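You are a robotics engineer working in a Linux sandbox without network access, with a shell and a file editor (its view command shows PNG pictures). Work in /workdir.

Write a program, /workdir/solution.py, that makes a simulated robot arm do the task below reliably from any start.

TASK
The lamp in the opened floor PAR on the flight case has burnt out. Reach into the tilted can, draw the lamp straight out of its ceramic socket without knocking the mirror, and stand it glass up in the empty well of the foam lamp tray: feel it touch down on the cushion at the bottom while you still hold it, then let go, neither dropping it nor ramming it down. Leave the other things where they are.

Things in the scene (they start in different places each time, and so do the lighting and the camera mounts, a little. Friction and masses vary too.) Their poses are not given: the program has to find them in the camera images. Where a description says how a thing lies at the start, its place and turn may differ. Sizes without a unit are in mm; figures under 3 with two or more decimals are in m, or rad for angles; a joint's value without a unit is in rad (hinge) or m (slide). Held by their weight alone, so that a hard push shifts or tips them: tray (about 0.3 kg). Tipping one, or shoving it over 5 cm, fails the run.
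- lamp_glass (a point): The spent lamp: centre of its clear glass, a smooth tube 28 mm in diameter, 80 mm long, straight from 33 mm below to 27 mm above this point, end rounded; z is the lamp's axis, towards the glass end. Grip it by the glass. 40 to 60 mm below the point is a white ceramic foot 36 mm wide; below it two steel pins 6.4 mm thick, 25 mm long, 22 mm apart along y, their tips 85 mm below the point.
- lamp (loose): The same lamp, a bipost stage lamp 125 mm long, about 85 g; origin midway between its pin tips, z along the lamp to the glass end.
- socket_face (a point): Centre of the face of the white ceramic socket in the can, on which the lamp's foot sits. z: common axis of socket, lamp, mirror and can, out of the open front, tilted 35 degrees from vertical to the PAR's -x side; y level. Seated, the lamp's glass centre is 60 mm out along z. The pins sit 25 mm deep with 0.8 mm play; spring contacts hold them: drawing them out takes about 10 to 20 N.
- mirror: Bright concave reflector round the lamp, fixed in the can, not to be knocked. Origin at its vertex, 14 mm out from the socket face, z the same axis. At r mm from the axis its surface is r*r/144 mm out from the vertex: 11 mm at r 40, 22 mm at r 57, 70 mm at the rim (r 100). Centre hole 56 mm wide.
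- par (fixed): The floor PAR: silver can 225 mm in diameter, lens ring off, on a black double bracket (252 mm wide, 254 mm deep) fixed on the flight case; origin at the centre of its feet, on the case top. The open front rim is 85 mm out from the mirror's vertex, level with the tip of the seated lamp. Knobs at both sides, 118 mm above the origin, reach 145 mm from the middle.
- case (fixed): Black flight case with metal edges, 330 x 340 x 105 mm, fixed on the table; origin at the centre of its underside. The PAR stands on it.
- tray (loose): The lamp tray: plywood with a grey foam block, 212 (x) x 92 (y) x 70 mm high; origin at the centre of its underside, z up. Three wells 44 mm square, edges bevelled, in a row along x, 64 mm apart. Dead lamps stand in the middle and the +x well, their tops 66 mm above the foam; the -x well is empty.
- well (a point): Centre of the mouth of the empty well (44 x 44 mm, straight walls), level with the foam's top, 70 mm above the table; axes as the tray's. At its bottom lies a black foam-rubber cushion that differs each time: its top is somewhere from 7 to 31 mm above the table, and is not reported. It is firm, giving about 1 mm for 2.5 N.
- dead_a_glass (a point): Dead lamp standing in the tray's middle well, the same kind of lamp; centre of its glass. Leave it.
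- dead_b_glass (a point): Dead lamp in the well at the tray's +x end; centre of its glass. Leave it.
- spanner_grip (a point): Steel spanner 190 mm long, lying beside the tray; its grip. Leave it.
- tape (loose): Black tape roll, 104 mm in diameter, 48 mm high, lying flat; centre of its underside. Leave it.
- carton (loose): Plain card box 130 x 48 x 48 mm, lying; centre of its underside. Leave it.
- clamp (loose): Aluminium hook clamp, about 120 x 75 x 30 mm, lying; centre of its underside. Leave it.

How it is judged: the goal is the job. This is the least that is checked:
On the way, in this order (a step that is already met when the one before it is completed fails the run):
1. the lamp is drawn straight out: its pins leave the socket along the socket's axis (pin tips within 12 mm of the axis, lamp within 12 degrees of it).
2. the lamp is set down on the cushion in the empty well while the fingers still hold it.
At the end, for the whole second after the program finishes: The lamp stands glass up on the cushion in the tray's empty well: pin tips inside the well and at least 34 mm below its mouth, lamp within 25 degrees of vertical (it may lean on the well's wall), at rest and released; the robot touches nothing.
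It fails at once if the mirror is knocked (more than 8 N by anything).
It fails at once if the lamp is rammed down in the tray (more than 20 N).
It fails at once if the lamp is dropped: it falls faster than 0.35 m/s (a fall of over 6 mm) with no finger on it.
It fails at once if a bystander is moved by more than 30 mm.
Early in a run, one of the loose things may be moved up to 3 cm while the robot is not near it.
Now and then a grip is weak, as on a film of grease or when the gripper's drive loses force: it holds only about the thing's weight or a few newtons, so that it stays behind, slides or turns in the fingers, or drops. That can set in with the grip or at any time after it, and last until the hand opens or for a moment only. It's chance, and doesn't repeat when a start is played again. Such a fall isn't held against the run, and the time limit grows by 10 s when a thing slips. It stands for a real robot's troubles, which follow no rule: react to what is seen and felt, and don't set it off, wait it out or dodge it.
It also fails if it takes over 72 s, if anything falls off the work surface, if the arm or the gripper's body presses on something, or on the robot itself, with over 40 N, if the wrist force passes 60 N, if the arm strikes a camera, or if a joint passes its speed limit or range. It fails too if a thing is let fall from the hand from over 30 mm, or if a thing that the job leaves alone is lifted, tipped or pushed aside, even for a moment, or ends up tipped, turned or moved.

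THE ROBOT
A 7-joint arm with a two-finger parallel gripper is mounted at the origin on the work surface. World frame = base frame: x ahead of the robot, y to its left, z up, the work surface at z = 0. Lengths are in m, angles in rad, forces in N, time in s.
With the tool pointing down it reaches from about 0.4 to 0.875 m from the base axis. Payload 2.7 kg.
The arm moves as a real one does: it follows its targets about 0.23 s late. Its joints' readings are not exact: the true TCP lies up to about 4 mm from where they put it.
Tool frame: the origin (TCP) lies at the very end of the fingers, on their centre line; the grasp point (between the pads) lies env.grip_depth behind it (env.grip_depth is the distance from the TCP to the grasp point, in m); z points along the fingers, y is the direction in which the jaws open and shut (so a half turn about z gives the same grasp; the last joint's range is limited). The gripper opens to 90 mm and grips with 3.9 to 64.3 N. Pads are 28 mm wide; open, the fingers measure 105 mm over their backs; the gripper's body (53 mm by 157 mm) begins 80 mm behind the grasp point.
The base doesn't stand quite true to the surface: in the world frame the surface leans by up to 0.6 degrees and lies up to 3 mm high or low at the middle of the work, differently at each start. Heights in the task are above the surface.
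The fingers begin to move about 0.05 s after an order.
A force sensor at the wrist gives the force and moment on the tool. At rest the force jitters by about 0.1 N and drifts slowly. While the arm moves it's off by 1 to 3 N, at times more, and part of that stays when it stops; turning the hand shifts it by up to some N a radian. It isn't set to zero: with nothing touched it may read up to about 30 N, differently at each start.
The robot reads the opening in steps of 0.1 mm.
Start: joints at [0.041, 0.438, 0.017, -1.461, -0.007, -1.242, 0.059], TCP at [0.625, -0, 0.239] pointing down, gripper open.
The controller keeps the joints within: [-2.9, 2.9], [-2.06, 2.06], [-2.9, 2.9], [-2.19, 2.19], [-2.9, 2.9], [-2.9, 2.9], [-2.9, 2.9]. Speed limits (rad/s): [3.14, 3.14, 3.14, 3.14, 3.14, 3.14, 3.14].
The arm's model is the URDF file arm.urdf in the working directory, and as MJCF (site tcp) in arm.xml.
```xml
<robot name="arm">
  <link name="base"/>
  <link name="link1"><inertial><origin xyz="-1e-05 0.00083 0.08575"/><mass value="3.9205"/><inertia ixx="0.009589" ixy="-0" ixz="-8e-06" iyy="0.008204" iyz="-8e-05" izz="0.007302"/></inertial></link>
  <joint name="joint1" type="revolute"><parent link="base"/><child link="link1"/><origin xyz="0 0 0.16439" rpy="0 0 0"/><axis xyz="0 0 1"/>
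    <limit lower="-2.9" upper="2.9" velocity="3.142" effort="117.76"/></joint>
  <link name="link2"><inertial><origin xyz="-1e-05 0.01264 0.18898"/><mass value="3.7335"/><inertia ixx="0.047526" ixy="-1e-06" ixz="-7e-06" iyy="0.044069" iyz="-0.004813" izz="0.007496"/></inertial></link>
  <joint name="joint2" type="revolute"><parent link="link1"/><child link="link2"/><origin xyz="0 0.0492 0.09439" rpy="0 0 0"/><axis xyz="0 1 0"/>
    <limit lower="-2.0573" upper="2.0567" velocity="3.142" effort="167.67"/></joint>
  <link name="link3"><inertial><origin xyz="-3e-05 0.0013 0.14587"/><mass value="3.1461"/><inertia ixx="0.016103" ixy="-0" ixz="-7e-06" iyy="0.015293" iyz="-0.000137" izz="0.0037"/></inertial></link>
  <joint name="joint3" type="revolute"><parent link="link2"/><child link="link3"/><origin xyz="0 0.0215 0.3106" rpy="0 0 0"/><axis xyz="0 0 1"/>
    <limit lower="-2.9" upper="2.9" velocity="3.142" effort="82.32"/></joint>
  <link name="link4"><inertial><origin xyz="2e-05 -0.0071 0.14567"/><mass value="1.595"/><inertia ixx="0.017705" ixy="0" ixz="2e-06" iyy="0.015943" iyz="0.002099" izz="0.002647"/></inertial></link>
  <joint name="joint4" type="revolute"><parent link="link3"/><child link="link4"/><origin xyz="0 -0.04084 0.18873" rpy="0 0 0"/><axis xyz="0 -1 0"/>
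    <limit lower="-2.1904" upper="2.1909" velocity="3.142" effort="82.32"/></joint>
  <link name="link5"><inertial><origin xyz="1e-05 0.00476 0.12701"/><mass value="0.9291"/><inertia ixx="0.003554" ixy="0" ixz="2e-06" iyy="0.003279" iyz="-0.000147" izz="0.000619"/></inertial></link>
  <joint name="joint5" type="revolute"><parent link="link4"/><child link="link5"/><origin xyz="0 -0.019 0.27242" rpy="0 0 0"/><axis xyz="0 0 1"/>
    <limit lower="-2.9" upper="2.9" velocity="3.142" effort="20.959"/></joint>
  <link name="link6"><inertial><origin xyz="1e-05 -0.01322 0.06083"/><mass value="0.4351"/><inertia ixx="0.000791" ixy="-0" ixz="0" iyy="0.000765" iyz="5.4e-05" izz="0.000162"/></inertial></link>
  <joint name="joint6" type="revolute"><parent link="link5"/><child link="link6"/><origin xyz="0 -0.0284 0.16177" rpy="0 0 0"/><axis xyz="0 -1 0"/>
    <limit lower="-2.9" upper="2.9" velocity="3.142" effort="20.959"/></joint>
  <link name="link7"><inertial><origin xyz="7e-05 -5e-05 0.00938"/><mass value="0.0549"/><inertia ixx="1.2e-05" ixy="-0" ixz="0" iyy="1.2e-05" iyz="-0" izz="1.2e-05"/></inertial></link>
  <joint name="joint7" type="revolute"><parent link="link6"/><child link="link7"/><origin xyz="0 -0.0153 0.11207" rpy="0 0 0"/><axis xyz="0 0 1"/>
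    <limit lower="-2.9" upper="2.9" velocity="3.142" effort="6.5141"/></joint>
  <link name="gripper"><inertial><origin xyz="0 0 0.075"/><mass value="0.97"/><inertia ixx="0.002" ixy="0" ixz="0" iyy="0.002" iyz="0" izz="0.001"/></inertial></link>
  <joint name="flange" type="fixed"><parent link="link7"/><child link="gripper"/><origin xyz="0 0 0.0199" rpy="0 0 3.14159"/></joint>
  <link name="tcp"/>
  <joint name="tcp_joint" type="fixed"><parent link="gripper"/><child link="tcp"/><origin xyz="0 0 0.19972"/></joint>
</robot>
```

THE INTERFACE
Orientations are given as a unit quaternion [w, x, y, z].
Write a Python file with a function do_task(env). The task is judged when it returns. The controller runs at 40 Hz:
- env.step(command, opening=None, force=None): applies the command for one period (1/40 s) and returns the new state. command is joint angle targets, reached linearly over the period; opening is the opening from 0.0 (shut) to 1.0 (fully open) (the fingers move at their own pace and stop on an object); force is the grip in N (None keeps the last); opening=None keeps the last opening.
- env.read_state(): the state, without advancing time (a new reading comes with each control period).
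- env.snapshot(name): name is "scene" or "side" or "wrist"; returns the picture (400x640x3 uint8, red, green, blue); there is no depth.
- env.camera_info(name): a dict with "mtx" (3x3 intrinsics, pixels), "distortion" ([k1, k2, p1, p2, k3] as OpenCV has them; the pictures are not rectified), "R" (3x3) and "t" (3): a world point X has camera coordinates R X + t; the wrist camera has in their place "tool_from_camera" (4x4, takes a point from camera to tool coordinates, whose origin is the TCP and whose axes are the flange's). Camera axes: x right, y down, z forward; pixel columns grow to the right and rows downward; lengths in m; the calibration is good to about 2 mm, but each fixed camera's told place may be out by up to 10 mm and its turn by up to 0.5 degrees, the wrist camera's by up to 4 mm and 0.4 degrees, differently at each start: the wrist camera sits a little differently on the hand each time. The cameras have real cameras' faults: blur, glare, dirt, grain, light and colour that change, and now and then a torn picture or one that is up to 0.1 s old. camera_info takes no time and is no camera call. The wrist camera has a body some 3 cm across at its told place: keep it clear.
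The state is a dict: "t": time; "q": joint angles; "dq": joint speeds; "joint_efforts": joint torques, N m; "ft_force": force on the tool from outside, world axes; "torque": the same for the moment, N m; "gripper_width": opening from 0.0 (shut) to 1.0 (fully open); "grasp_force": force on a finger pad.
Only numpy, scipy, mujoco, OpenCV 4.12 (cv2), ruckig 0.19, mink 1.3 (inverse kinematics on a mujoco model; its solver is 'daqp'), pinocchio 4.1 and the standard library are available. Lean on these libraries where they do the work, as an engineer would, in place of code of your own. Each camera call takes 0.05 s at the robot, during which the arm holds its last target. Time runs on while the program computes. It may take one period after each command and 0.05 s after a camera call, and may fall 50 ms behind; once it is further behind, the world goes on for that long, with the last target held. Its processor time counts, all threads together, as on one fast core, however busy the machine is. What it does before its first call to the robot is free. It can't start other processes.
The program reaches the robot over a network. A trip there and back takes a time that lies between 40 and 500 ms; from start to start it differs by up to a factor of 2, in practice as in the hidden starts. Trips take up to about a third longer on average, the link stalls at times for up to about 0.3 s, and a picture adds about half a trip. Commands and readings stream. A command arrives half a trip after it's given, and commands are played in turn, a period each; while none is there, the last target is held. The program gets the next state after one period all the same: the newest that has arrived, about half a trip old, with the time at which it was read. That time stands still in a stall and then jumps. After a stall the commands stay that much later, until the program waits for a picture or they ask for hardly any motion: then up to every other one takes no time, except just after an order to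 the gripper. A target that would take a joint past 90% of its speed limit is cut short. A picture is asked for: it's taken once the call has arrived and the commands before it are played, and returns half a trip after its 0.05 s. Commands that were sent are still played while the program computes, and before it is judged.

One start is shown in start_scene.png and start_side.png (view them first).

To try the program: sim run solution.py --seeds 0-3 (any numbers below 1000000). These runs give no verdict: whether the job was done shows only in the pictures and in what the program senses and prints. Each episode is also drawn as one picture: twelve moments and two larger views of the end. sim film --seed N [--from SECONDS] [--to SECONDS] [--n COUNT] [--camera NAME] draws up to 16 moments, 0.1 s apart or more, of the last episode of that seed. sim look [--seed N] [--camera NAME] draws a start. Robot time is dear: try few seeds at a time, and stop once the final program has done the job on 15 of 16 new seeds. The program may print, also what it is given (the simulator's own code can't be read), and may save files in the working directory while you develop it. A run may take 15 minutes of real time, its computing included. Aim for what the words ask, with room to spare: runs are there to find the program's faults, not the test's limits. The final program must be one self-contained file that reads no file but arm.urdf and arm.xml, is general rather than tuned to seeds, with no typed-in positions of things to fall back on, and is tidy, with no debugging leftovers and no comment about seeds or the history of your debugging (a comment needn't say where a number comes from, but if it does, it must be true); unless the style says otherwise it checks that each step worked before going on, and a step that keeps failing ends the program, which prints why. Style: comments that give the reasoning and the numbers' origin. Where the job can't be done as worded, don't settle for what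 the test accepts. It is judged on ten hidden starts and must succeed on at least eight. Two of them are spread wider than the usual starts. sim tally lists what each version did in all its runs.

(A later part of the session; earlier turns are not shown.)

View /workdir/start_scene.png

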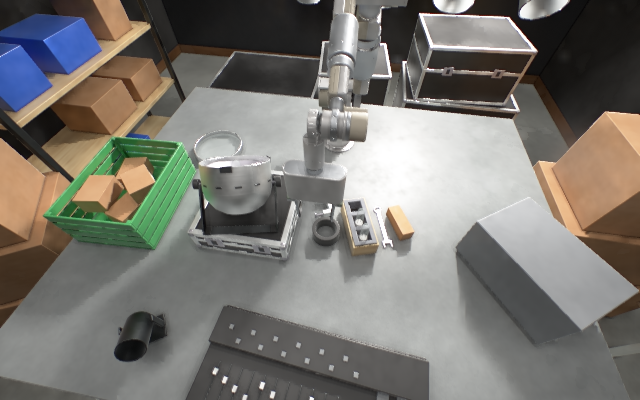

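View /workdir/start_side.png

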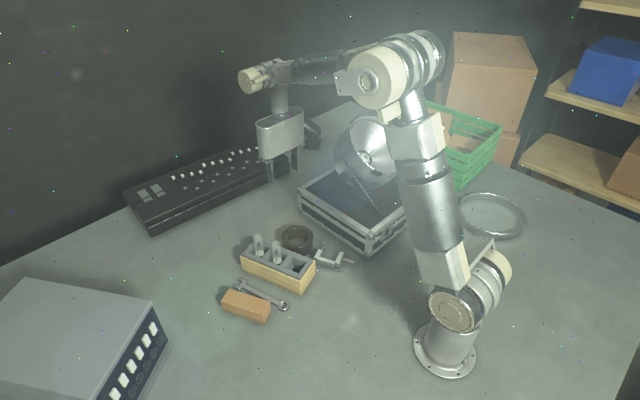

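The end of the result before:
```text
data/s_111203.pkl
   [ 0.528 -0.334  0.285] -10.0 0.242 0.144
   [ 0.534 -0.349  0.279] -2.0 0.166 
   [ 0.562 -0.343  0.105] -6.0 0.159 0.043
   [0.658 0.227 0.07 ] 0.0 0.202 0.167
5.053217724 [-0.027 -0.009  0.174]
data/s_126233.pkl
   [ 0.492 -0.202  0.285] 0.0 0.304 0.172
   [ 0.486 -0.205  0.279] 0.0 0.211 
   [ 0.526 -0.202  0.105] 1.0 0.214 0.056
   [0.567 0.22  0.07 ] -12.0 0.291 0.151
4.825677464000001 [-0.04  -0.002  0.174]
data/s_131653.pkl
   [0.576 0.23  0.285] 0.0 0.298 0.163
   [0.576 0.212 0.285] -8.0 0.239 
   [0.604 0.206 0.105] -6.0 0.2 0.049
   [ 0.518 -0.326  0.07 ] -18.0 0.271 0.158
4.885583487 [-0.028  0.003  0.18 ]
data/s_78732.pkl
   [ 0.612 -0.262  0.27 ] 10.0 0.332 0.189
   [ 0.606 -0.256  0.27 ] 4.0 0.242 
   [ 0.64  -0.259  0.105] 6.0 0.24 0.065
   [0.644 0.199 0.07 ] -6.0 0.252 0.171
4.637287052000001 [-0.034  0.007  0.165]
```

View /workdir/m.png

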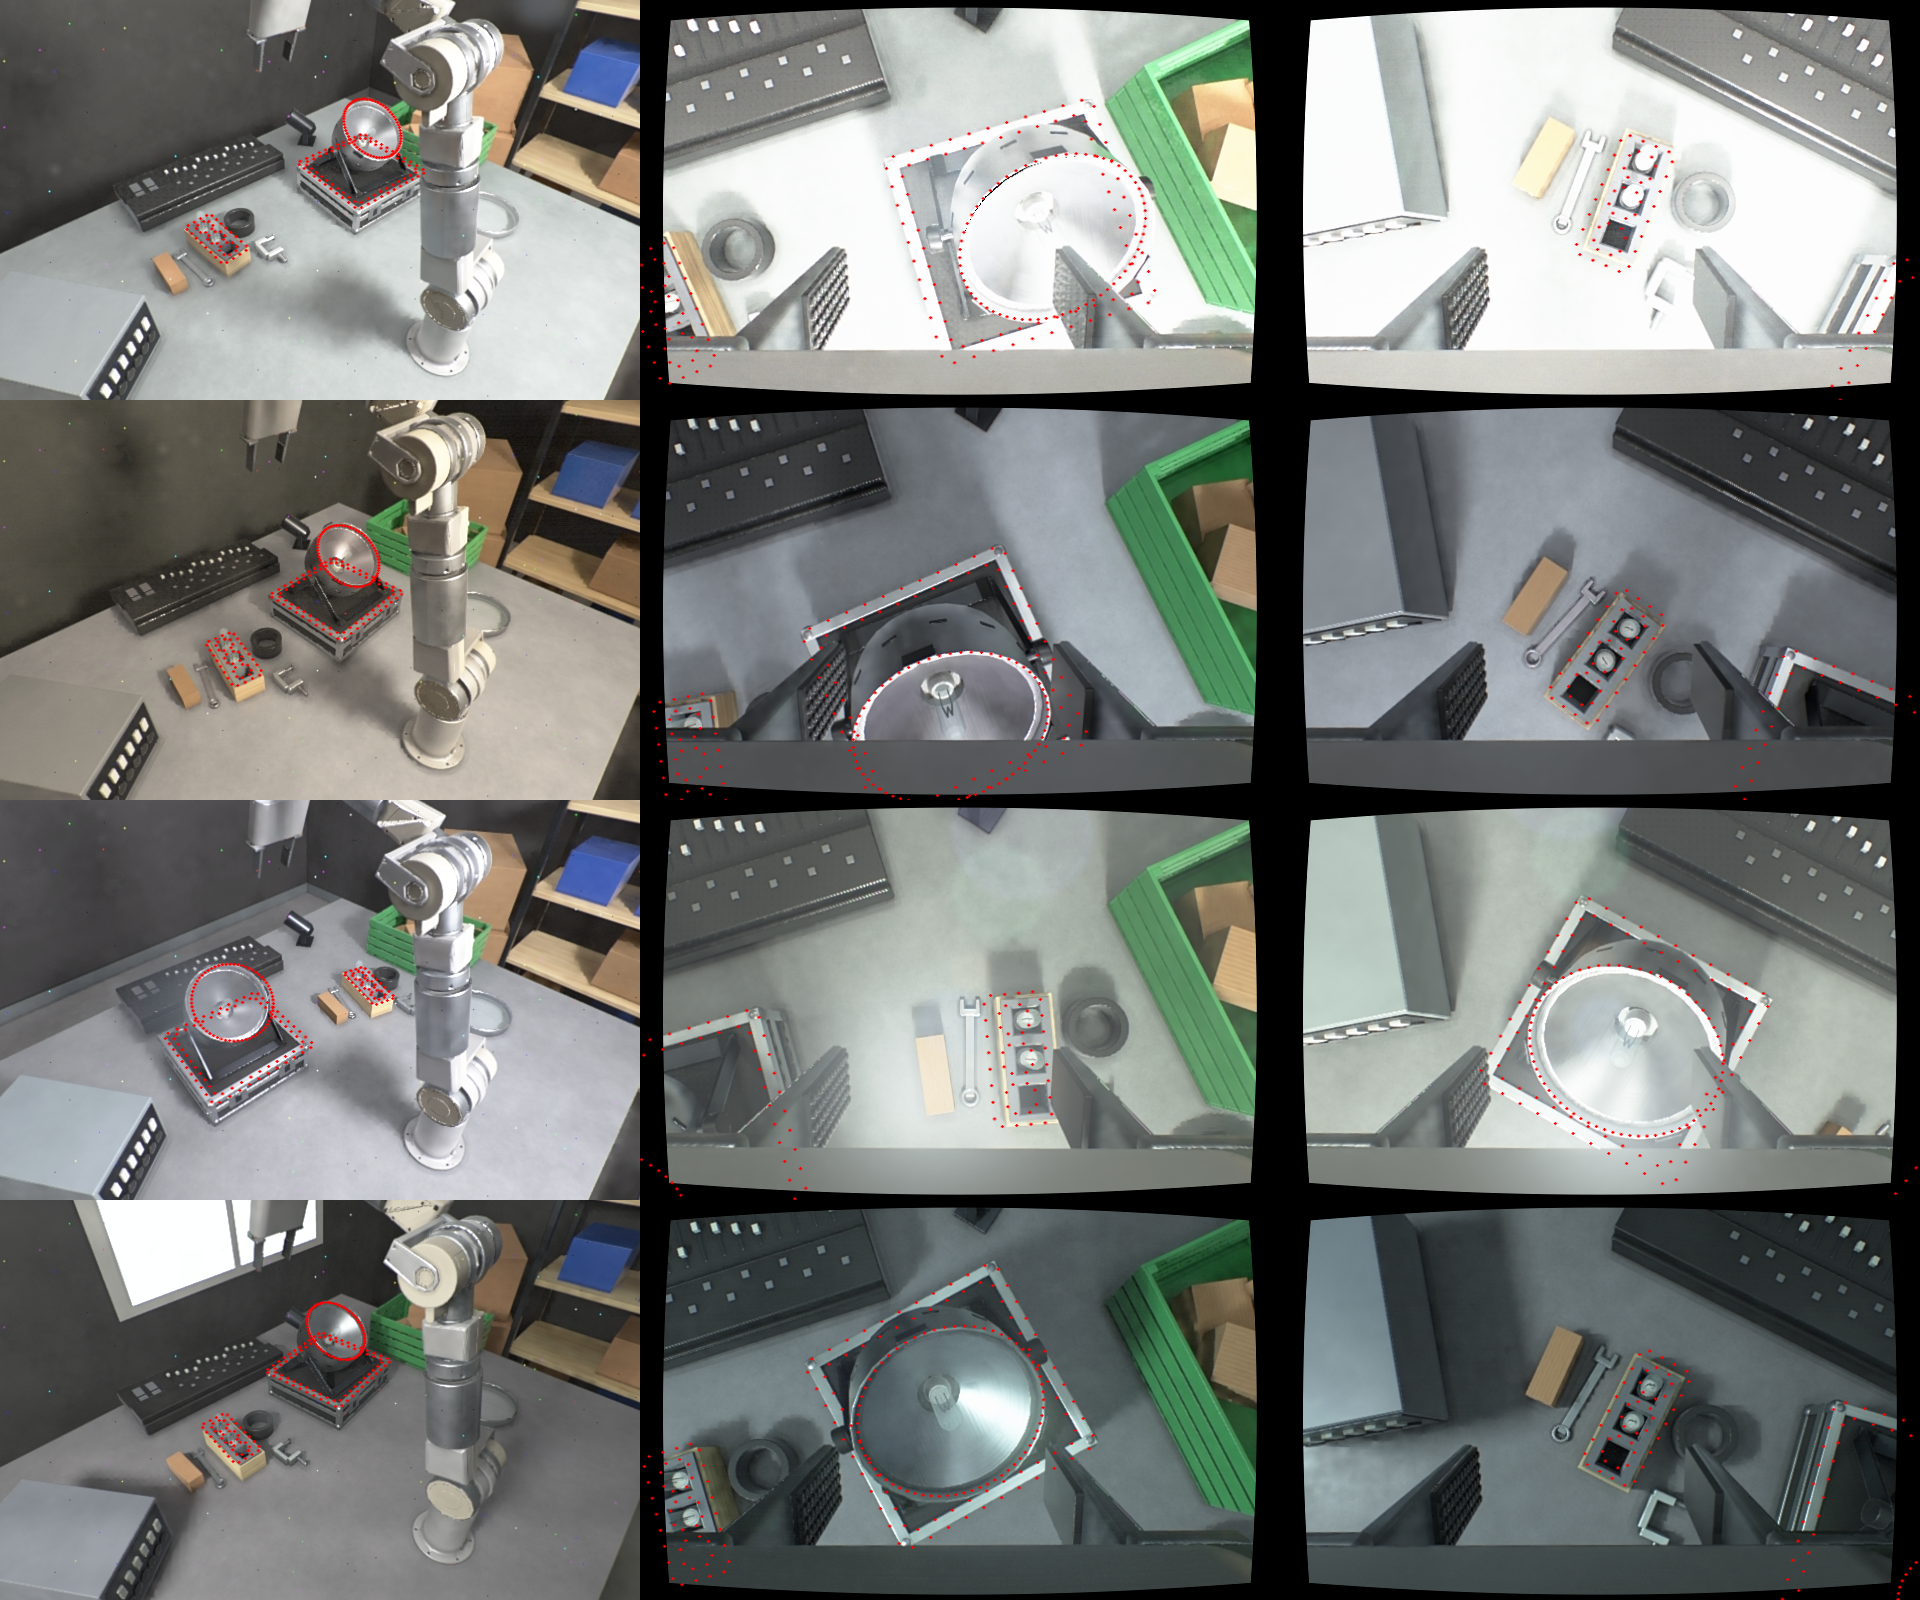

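```bash
cd /workdir; (cat base.py; tail -n +2 vis.py) > probe.py; cat >> probe.py <<'E'
import pickle,time,glob
def best(V,M,model,Rf,yaws,pl):
    S=np.array([score(V,M,model,Rf(y),pl) for y in yaws]); i,j=np.unravel_index(S.argmax(),S.shape)
    return pl[j],yaws[i]
def do_task(env):
    np.set_printoptions(precision=4,suppress=True)
    a=Arm(env); out=[]
    def snap(c):
        im=env.snapshot(c); a.hold(.1); out.append((c,im,env.camera_info(c),a.fk(a.state['q']),a.state['gripper_width'])); print(c,a.state['t'],(a.fk(a.state['q'])-a.T)[:3,3],a.q.round(2),a.state['ft_force'].round(1))
        return View(*out[-1][1:4])
    a.move(pose(DOWN,[.6,0,.5])); V=[snap('scene'),snap('side')]
    M=[v.edge_maps(2.) for v in V]
    rim=circle(.111,0,32); Ry=rot('y',-TILT)
    mod=join((rim[0]@Ry.T+[0,0,.278],rim[1]@Ry.T),rect(.035,.33,.34,.105,.06))
    Z=lambda y:rot('z',y)
    p,y=best(V,M,mod,Z,np.radians(np.arange(-30,31,5)),grid(np.arange(.4,.75,.01),np.arange(-.45,.45,.01),[0]))
    tray=join(rect(0,.212,.092,0,.025),*[rect(c,.046,.046,0,.02) for c in (-.064,0,.064)])
    pt,yt=best(V,[v.edge_maps(1.3) for v in V],tray,Z,np.radians(np.arange(-30,31,6)),grid(np.arange(.4,.8,.007),np.arange(-.45,.45,.007),[.07]))
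    print(p,y,pt,yt)
    R=parR(y); p=p+[0,0,.278]
    for d in (.14,.03):
        a.move(pose(R@DOWN,p+R@[0,0,d])); a.hold(.5); snap('wrist')
    env.step(a.q,opening=.3); a.hold(1); snap('wrist'); env.step(a.q,opening=0); a.hold(1); snap('wrist');env.step(a.q,opening=1)
    for i in range(40):
        a.hold(.026)
        if i%4==0: print(round(a.state['gripper_width'],3),end=' ')
    a.move(pose(R@DOWN,p+R@[0,0,.17]))
    W=pt+Z(yt)@[-.064,0,0]
    a.move(pose(Z(yt)@DOWN,W+[0,0,.34]))
    for d in (.2,.1):
        a.move(pose(Z(yt)@DOWN,W+[0,0,d])); a.hold(.5); snap('wrist')
    pickle.dump((out,p,y,pt,yt),open('data/c_%d.pkl'%(abs(env.camera_info('scene')['t'][0])*1e6),'wb'))
E
sim run probe.py --seeds 0-3;  python3 -c "
import cv2,numpy as np,pickle,glob
D=[pickle.load(open(f,'rb'))[0] for f in sorted(glob.glob('data/c_*'))]
for d in D: print(d[2][2])
cv2.imwrite('m.png',np.vstack([np.hstack([d[i][1][...,::-1] for i in (2,3,7)]) for d in D]))
"
```

View /workdir/m.png

```text
seed 0: ran (19.65 s, 0.93 s of it while the program computed)
  peaks (forces smoothed over 0.04 s; joint_speed as a share of its limit): {'wrist_N': 1.44, 'joint_speed': 0.32}
  printed:
    scene 1.725 [-0.0014 -0.0004  0.0017] [ 0.04  0.36  0.02 -0.96 -0.01 -1.82  0.06] [  7.6  15.2 -25. ]
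    side 2.075 [-0.0002 -0.     -0.    ] [ 0.04  0.36  0.02 -0.96 -0.01 -1.82  0.06] [  7.8  15.1 -25.3]
    [ 0.52 -0.34  0.  ] -0.08726646259971647 [0.659 0.222 0.07 ] 0.0
    wrist 5.9583 [-0.      0.0001  0.    ] [-0.7  -0.03 -0.13 -1.77  0.48 -0.98 -0.93] [  7.7  15.  -25. ]
    wrist 7.4 [-0.0001 -0.0001  0.0004] [-0.72  0.11 -0.02 -1.84  0.53 -0.76 -0.96] [  7.7  14.9 -24.6]
    wrist 8.8 [-0.     -0.0001  0.    ] [-0.72  0.11 -0.02 -1.84  0.53 -0.76 -0.96] [  7.9  14.9 -24.8]
    wrist 10.1917 [-0.     -0.0001  0.    ] [-0.72  0.11 -0.02 -1.84  0.53 -0.76 -0.96] [  8.   15.  -24.7]
    0.005 0.005 0.041 0.15 0.292 0.416 0.55 0.695 0.829 0.958 wrist 16.775 [ 0.0001 -0.      0.0002] [ 0.41  0.44  0.   -1.38 -0.   -1.32  0.41] [  7.5  15.  -24.8]
    wrist 18.2083 [0.0001 0.0001 0.0003] [ 0.41  0.51 -0.01 -1.52  0.   -1.11  0.41] [  7.4  15.1 -24.9]
seed 1: ran (18.36 s, 0.98 s of it while the program computed)
  peaks (forces smoothed over 0.04 s; joint_speed as a share of its limit): {'wrist_N': 1.49, 'joint_speed': 0.37}
  printed:
    scene 1.7083 [-0.0014 -0.0008  0.0016] [ 0.04  0.36  0.02 -0.96 -0.01 -1.82  0.06] [  2.2 -14.   -6.4]
    side 2.05 [-0.0003 -0.0007  0.0001] [ 0.04  0.36  0.02 -0.96 -0.01 -1.82  0.06] [  2.3 -14.1  -6.2]
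    [ 0.61 -0.25  0.  ] 0.08726646259971647 [0.645 0.201 0.07 ] -0.10471975511965978
    wrist 5.4417 [0.0001 0.0002 0.0001] [-0.51  0.04 -0.1  -1.71  0.47 -0.96 -0.89] [  2.  -13.8  -5.9]
    wrist 6.8667 [-0.0002 -0.0004  0.0005] [-0.53  0.17 -0.01 -1.77  0.51 -0.75 -0.92] [  2.2 -13.6  -6.2]
    wrist 8.2417 [ 0.  0. -0.] [-0.53  0.17 -0.01 -1.77  0.51 -0.75 -0.92] [  2.  -13.9  -6.1]
    wrist 9.6083 [ 0.  0. -0.] [-0.53  0.17 -0.01 -1.77  0.51 -0.75 -0.92] [  2.  -13.8  -6. ]
    0.005 0.005 0.051 0.172 0.304 0.438 0.56 0.705 0.839 0.965 wrist 15.525 [0.0001 0.     0.0004] [ 0.39  0.41  0.   -1.43 -0.   -1.3   0.5 ] [  2.3 -14.   -6.5]
    wrist 16.925 [0.0001 0.0001 0.0003] [ 0.4   0.48 -0.   -1.57  0.   -1.09  0.5 ] [  2.2 -13.9  -6.3]
seed 2: ran (18.5 s, 0.94 s of it while the program computed)
  peaks (forces smoothed over 0.04 s; joint_speed as a share of its limit): {'wrist_N': 1.43, 'joint_speed': 0.47}
  printed:
    scene 1.6833 [-0.0013 -0.0008  0.0019] [ 0.04  0.36  0.02 -0.96 -0.01 -1.82  0.06] [ -0.8  -5.7 -21.2]
    side 1.9917 [-0.0003 -0.0007  0.0001] [ 0.04  0.36  0.02 -0.96 -0.01 -1.82  0.06] [ -0.7  -5.5 -21.6]
    [0.58 0.23 0.  ] -0.17453292519943295 [ 0.526 -0.324  0.07 ] -0.3141592653589793
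    wrist 5.2583 [ 0.      0.0001 -0.0001] [ 0.69 -0.03  0.09 -1.87 -0.59 -1.    1.21] [ -0.5  -5.6 -21.1]
    wrist 6.6417 [-0.0001  0.0002  0.0006] [ 0.67  0.13  0.   -1.93 -0.67 -0.76  1.26] [ -1.   -5.7 -21.2]
    wrist 7.9667 [ 0. -0.  0.] [ 0.67  0.13  0.   -1.93 -0.67 -0.76  1.26] [ -0.7  -5.6 -21.1]
    wrist 9.2917 [ 0.     -0.0001 -0.    ] [ 0.67  0.13  0.   -1.93 -0.67 -0.76  1.26] [ -0.7  -5.6 -21.2]
    0.005 0.005 0.078 0.205 0.337 0.471 0.605 0.74 0.874 0.975 wrist 15.6 [ 0.0001 -0.      0.0004] [-0.5   0.29 -0.02 -1.6   0.01 -1.25 -0.21] [ -0.8  -5.6 -21. ]
    wrist 17.0917 [ 0.     -0.0001  0.0002] [-0.51  0.37 -0.01 -1.73  0.01 -1.03 -0.21] [ -0.6  -5.7 -21.3]
seed 3: ran (18.17 s, 0.95 s of it while the program computed)
  peaks (forces smoothed over 0.04 s; joint_speed as a share of its limit): {'wrist_N': 1.45, 'joint_speed': 0.41}
  printed:
    scene 1.6917 [-0.0014 -0.0005  0.0016] [ 0.04  0.36  0.02 -0.96 -0.01 -1.82  0.06] [6.8 0.1 0.6]
    side 2.0167 [-0.0004 -0.0005  0.    ] [ 0.04  0.36  0.02 -0.96 -0.01 -1.82  0.06] [ 7.  -0.2  0.2]
    [ 0.49 -0.21  0.  ] 0.0 [0.561 0.222 0.07 ] -0.20943951023931956
    wrist 5.4333 [0. 0. 0.] [-0.36 -0.23 -0.23 -1.94  0.34 -0.94 -0.73] [ 6.9 -0.1  0.3]
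    wrist 6.8417 [0.     0.     0.0004] [-0.45 -0.07 -0.1  -2.03  0.47 -0.7  -0.84] [ 6.8 -0.1  0.4]
    wrist 8.1917 [0. 0. 0.] [-0.45 -0.07 -0.1  -2.03  0.47 -0.7  -0.84] [ 6.7 -0.4  0.6]
    wrist 9.55 [ 0.  0. -0.] [-0.45 -0.07 -0.1  -2.03  0.47 -0.7  -0.84] [ 6.6 -0.2  0.6]
    0.005 0.005 0.059 0.183 0.315 0.461 0.583 0.728 0.862 0.975 wrist 15.3833 [0.0002 0.0001 0.0004] [ 0.48  0.28  0.02 -1.62 -0.01 -1.25  0.72] [ 7.1 -0.3  0.4]
    wrist 16.75 [0.0001 0.0001 0.0004] [ 0.5   0.36  0.   -1.75 -0.   -1.03  0.71] [ 6.9 -0.4  0.2]
seed 0 drawn, picture: /workdir/pics/film_9_0.png
seed 1 drawn, picture: /workdir/pics/film_9_1.png
seed 2 drawn, picture: /workdir/pics/film_9_2.png
seed 3 drawn, picture: /workdir/pics/film_9_3.png
4 run
{'mtx': array([[430.98,   0.  , 319.06],
       [  0.  , 430.98, 211.75],
       [  0.  ,   0.  ,   1.  ]]), 'distortion': array([0.1644, 0.    , 0.    , 0.    , 0.    ]), 'tool_from_camera': array([[ 1.76486998e-04, -9.72557611e-01, -2.32662119e-01,
         6.92700319e-02],
       [ 9.99999688e-01, -7.57799794e-06,  7.90231704e-04,
         5.12307026e-03],
       [-7.70308972e-04, -2.32662185e-01,  9.72557306e-01,
        -1.78691038e-01],
       [ 0.00000000e+00,  0.00000000e+00,  0.00000000e+00,
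         1.00000000e+00]])}
{'mtx': array([[430.98,   0.  , 319.06],
       [  0.  , 430.98, 211.75],
       [  0.  ,   0.  ,   1.  ]]), 'distortion': array([0.1644, 0.    , 0.    , 0.    , 0.    ]), 'tool_from_camera': array([[ 1.76486998e-04, -9.72557611e-01, -2.32662119e-01,
         6.92713835e-02],
       [ 9.99999688e-01, -7.57799794e-06,  7.90231704e-04,
         5.12048614e-03],
       [-7.70308972e-04, -2.32662185e-01,  9.72557306e-01,
        -1.78689988e-01],
       [ 0.00000000e+00,  0.00000000e+00,  0.00000000e+00,
         1.00000000e+00]])}
{'mtx': array([[430.98,   0.  , 319.06],
       [  0.  , 430.98, 211.75],
       [  0.  ,   0.  ,   1.  ]]), 'distortion': array([0.1644, 0.    , 0.    , 0.    , 0.    ]), 'tool_from_camera': array([[ 1.76486998e-04, -9.72557611e-01, -2.32662119e-01,
         6.92707128e-02],
       [ 9.99999688e-01, -7.57799794e-06,  7.90231704e-04,
         5.11404066e-03],
       [-7.70308972e-04, -2.32662185e-01,  9.72557306e-01,
        -1.78687234e-01],
       [ 0.00000000e+00,  0.00000000e+00,  0.00000000e+00,
         1.00000000e+00]])}
{'mtx': array([[430.98,   0.  , 319.06],
       [  0.  , 430.98, 211.75],
       [  0.  ,   0.  ,   1.  ]]), 'distortion': array([0.1644, 0.    , 0.    , 0.    , 0.    ]), 'tool_from_camera': array([[ 1.76486998e-04, -9.72557611e-01, -2.32662119e-01,
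         6.92704819e-02],
       [ 9.99999688e-01, -7.57799794e-06,  7.90231704e-04,
         5.11893475e-03],
       [-7.70308972e-04, -2.32662185e-01,  9.72557306e-01,
        -1.78689290e-01],
       [ 0.00000000e+00,  0.00000000e+00,  0.00000000e+00,
         1.00000000e+00]])}
```

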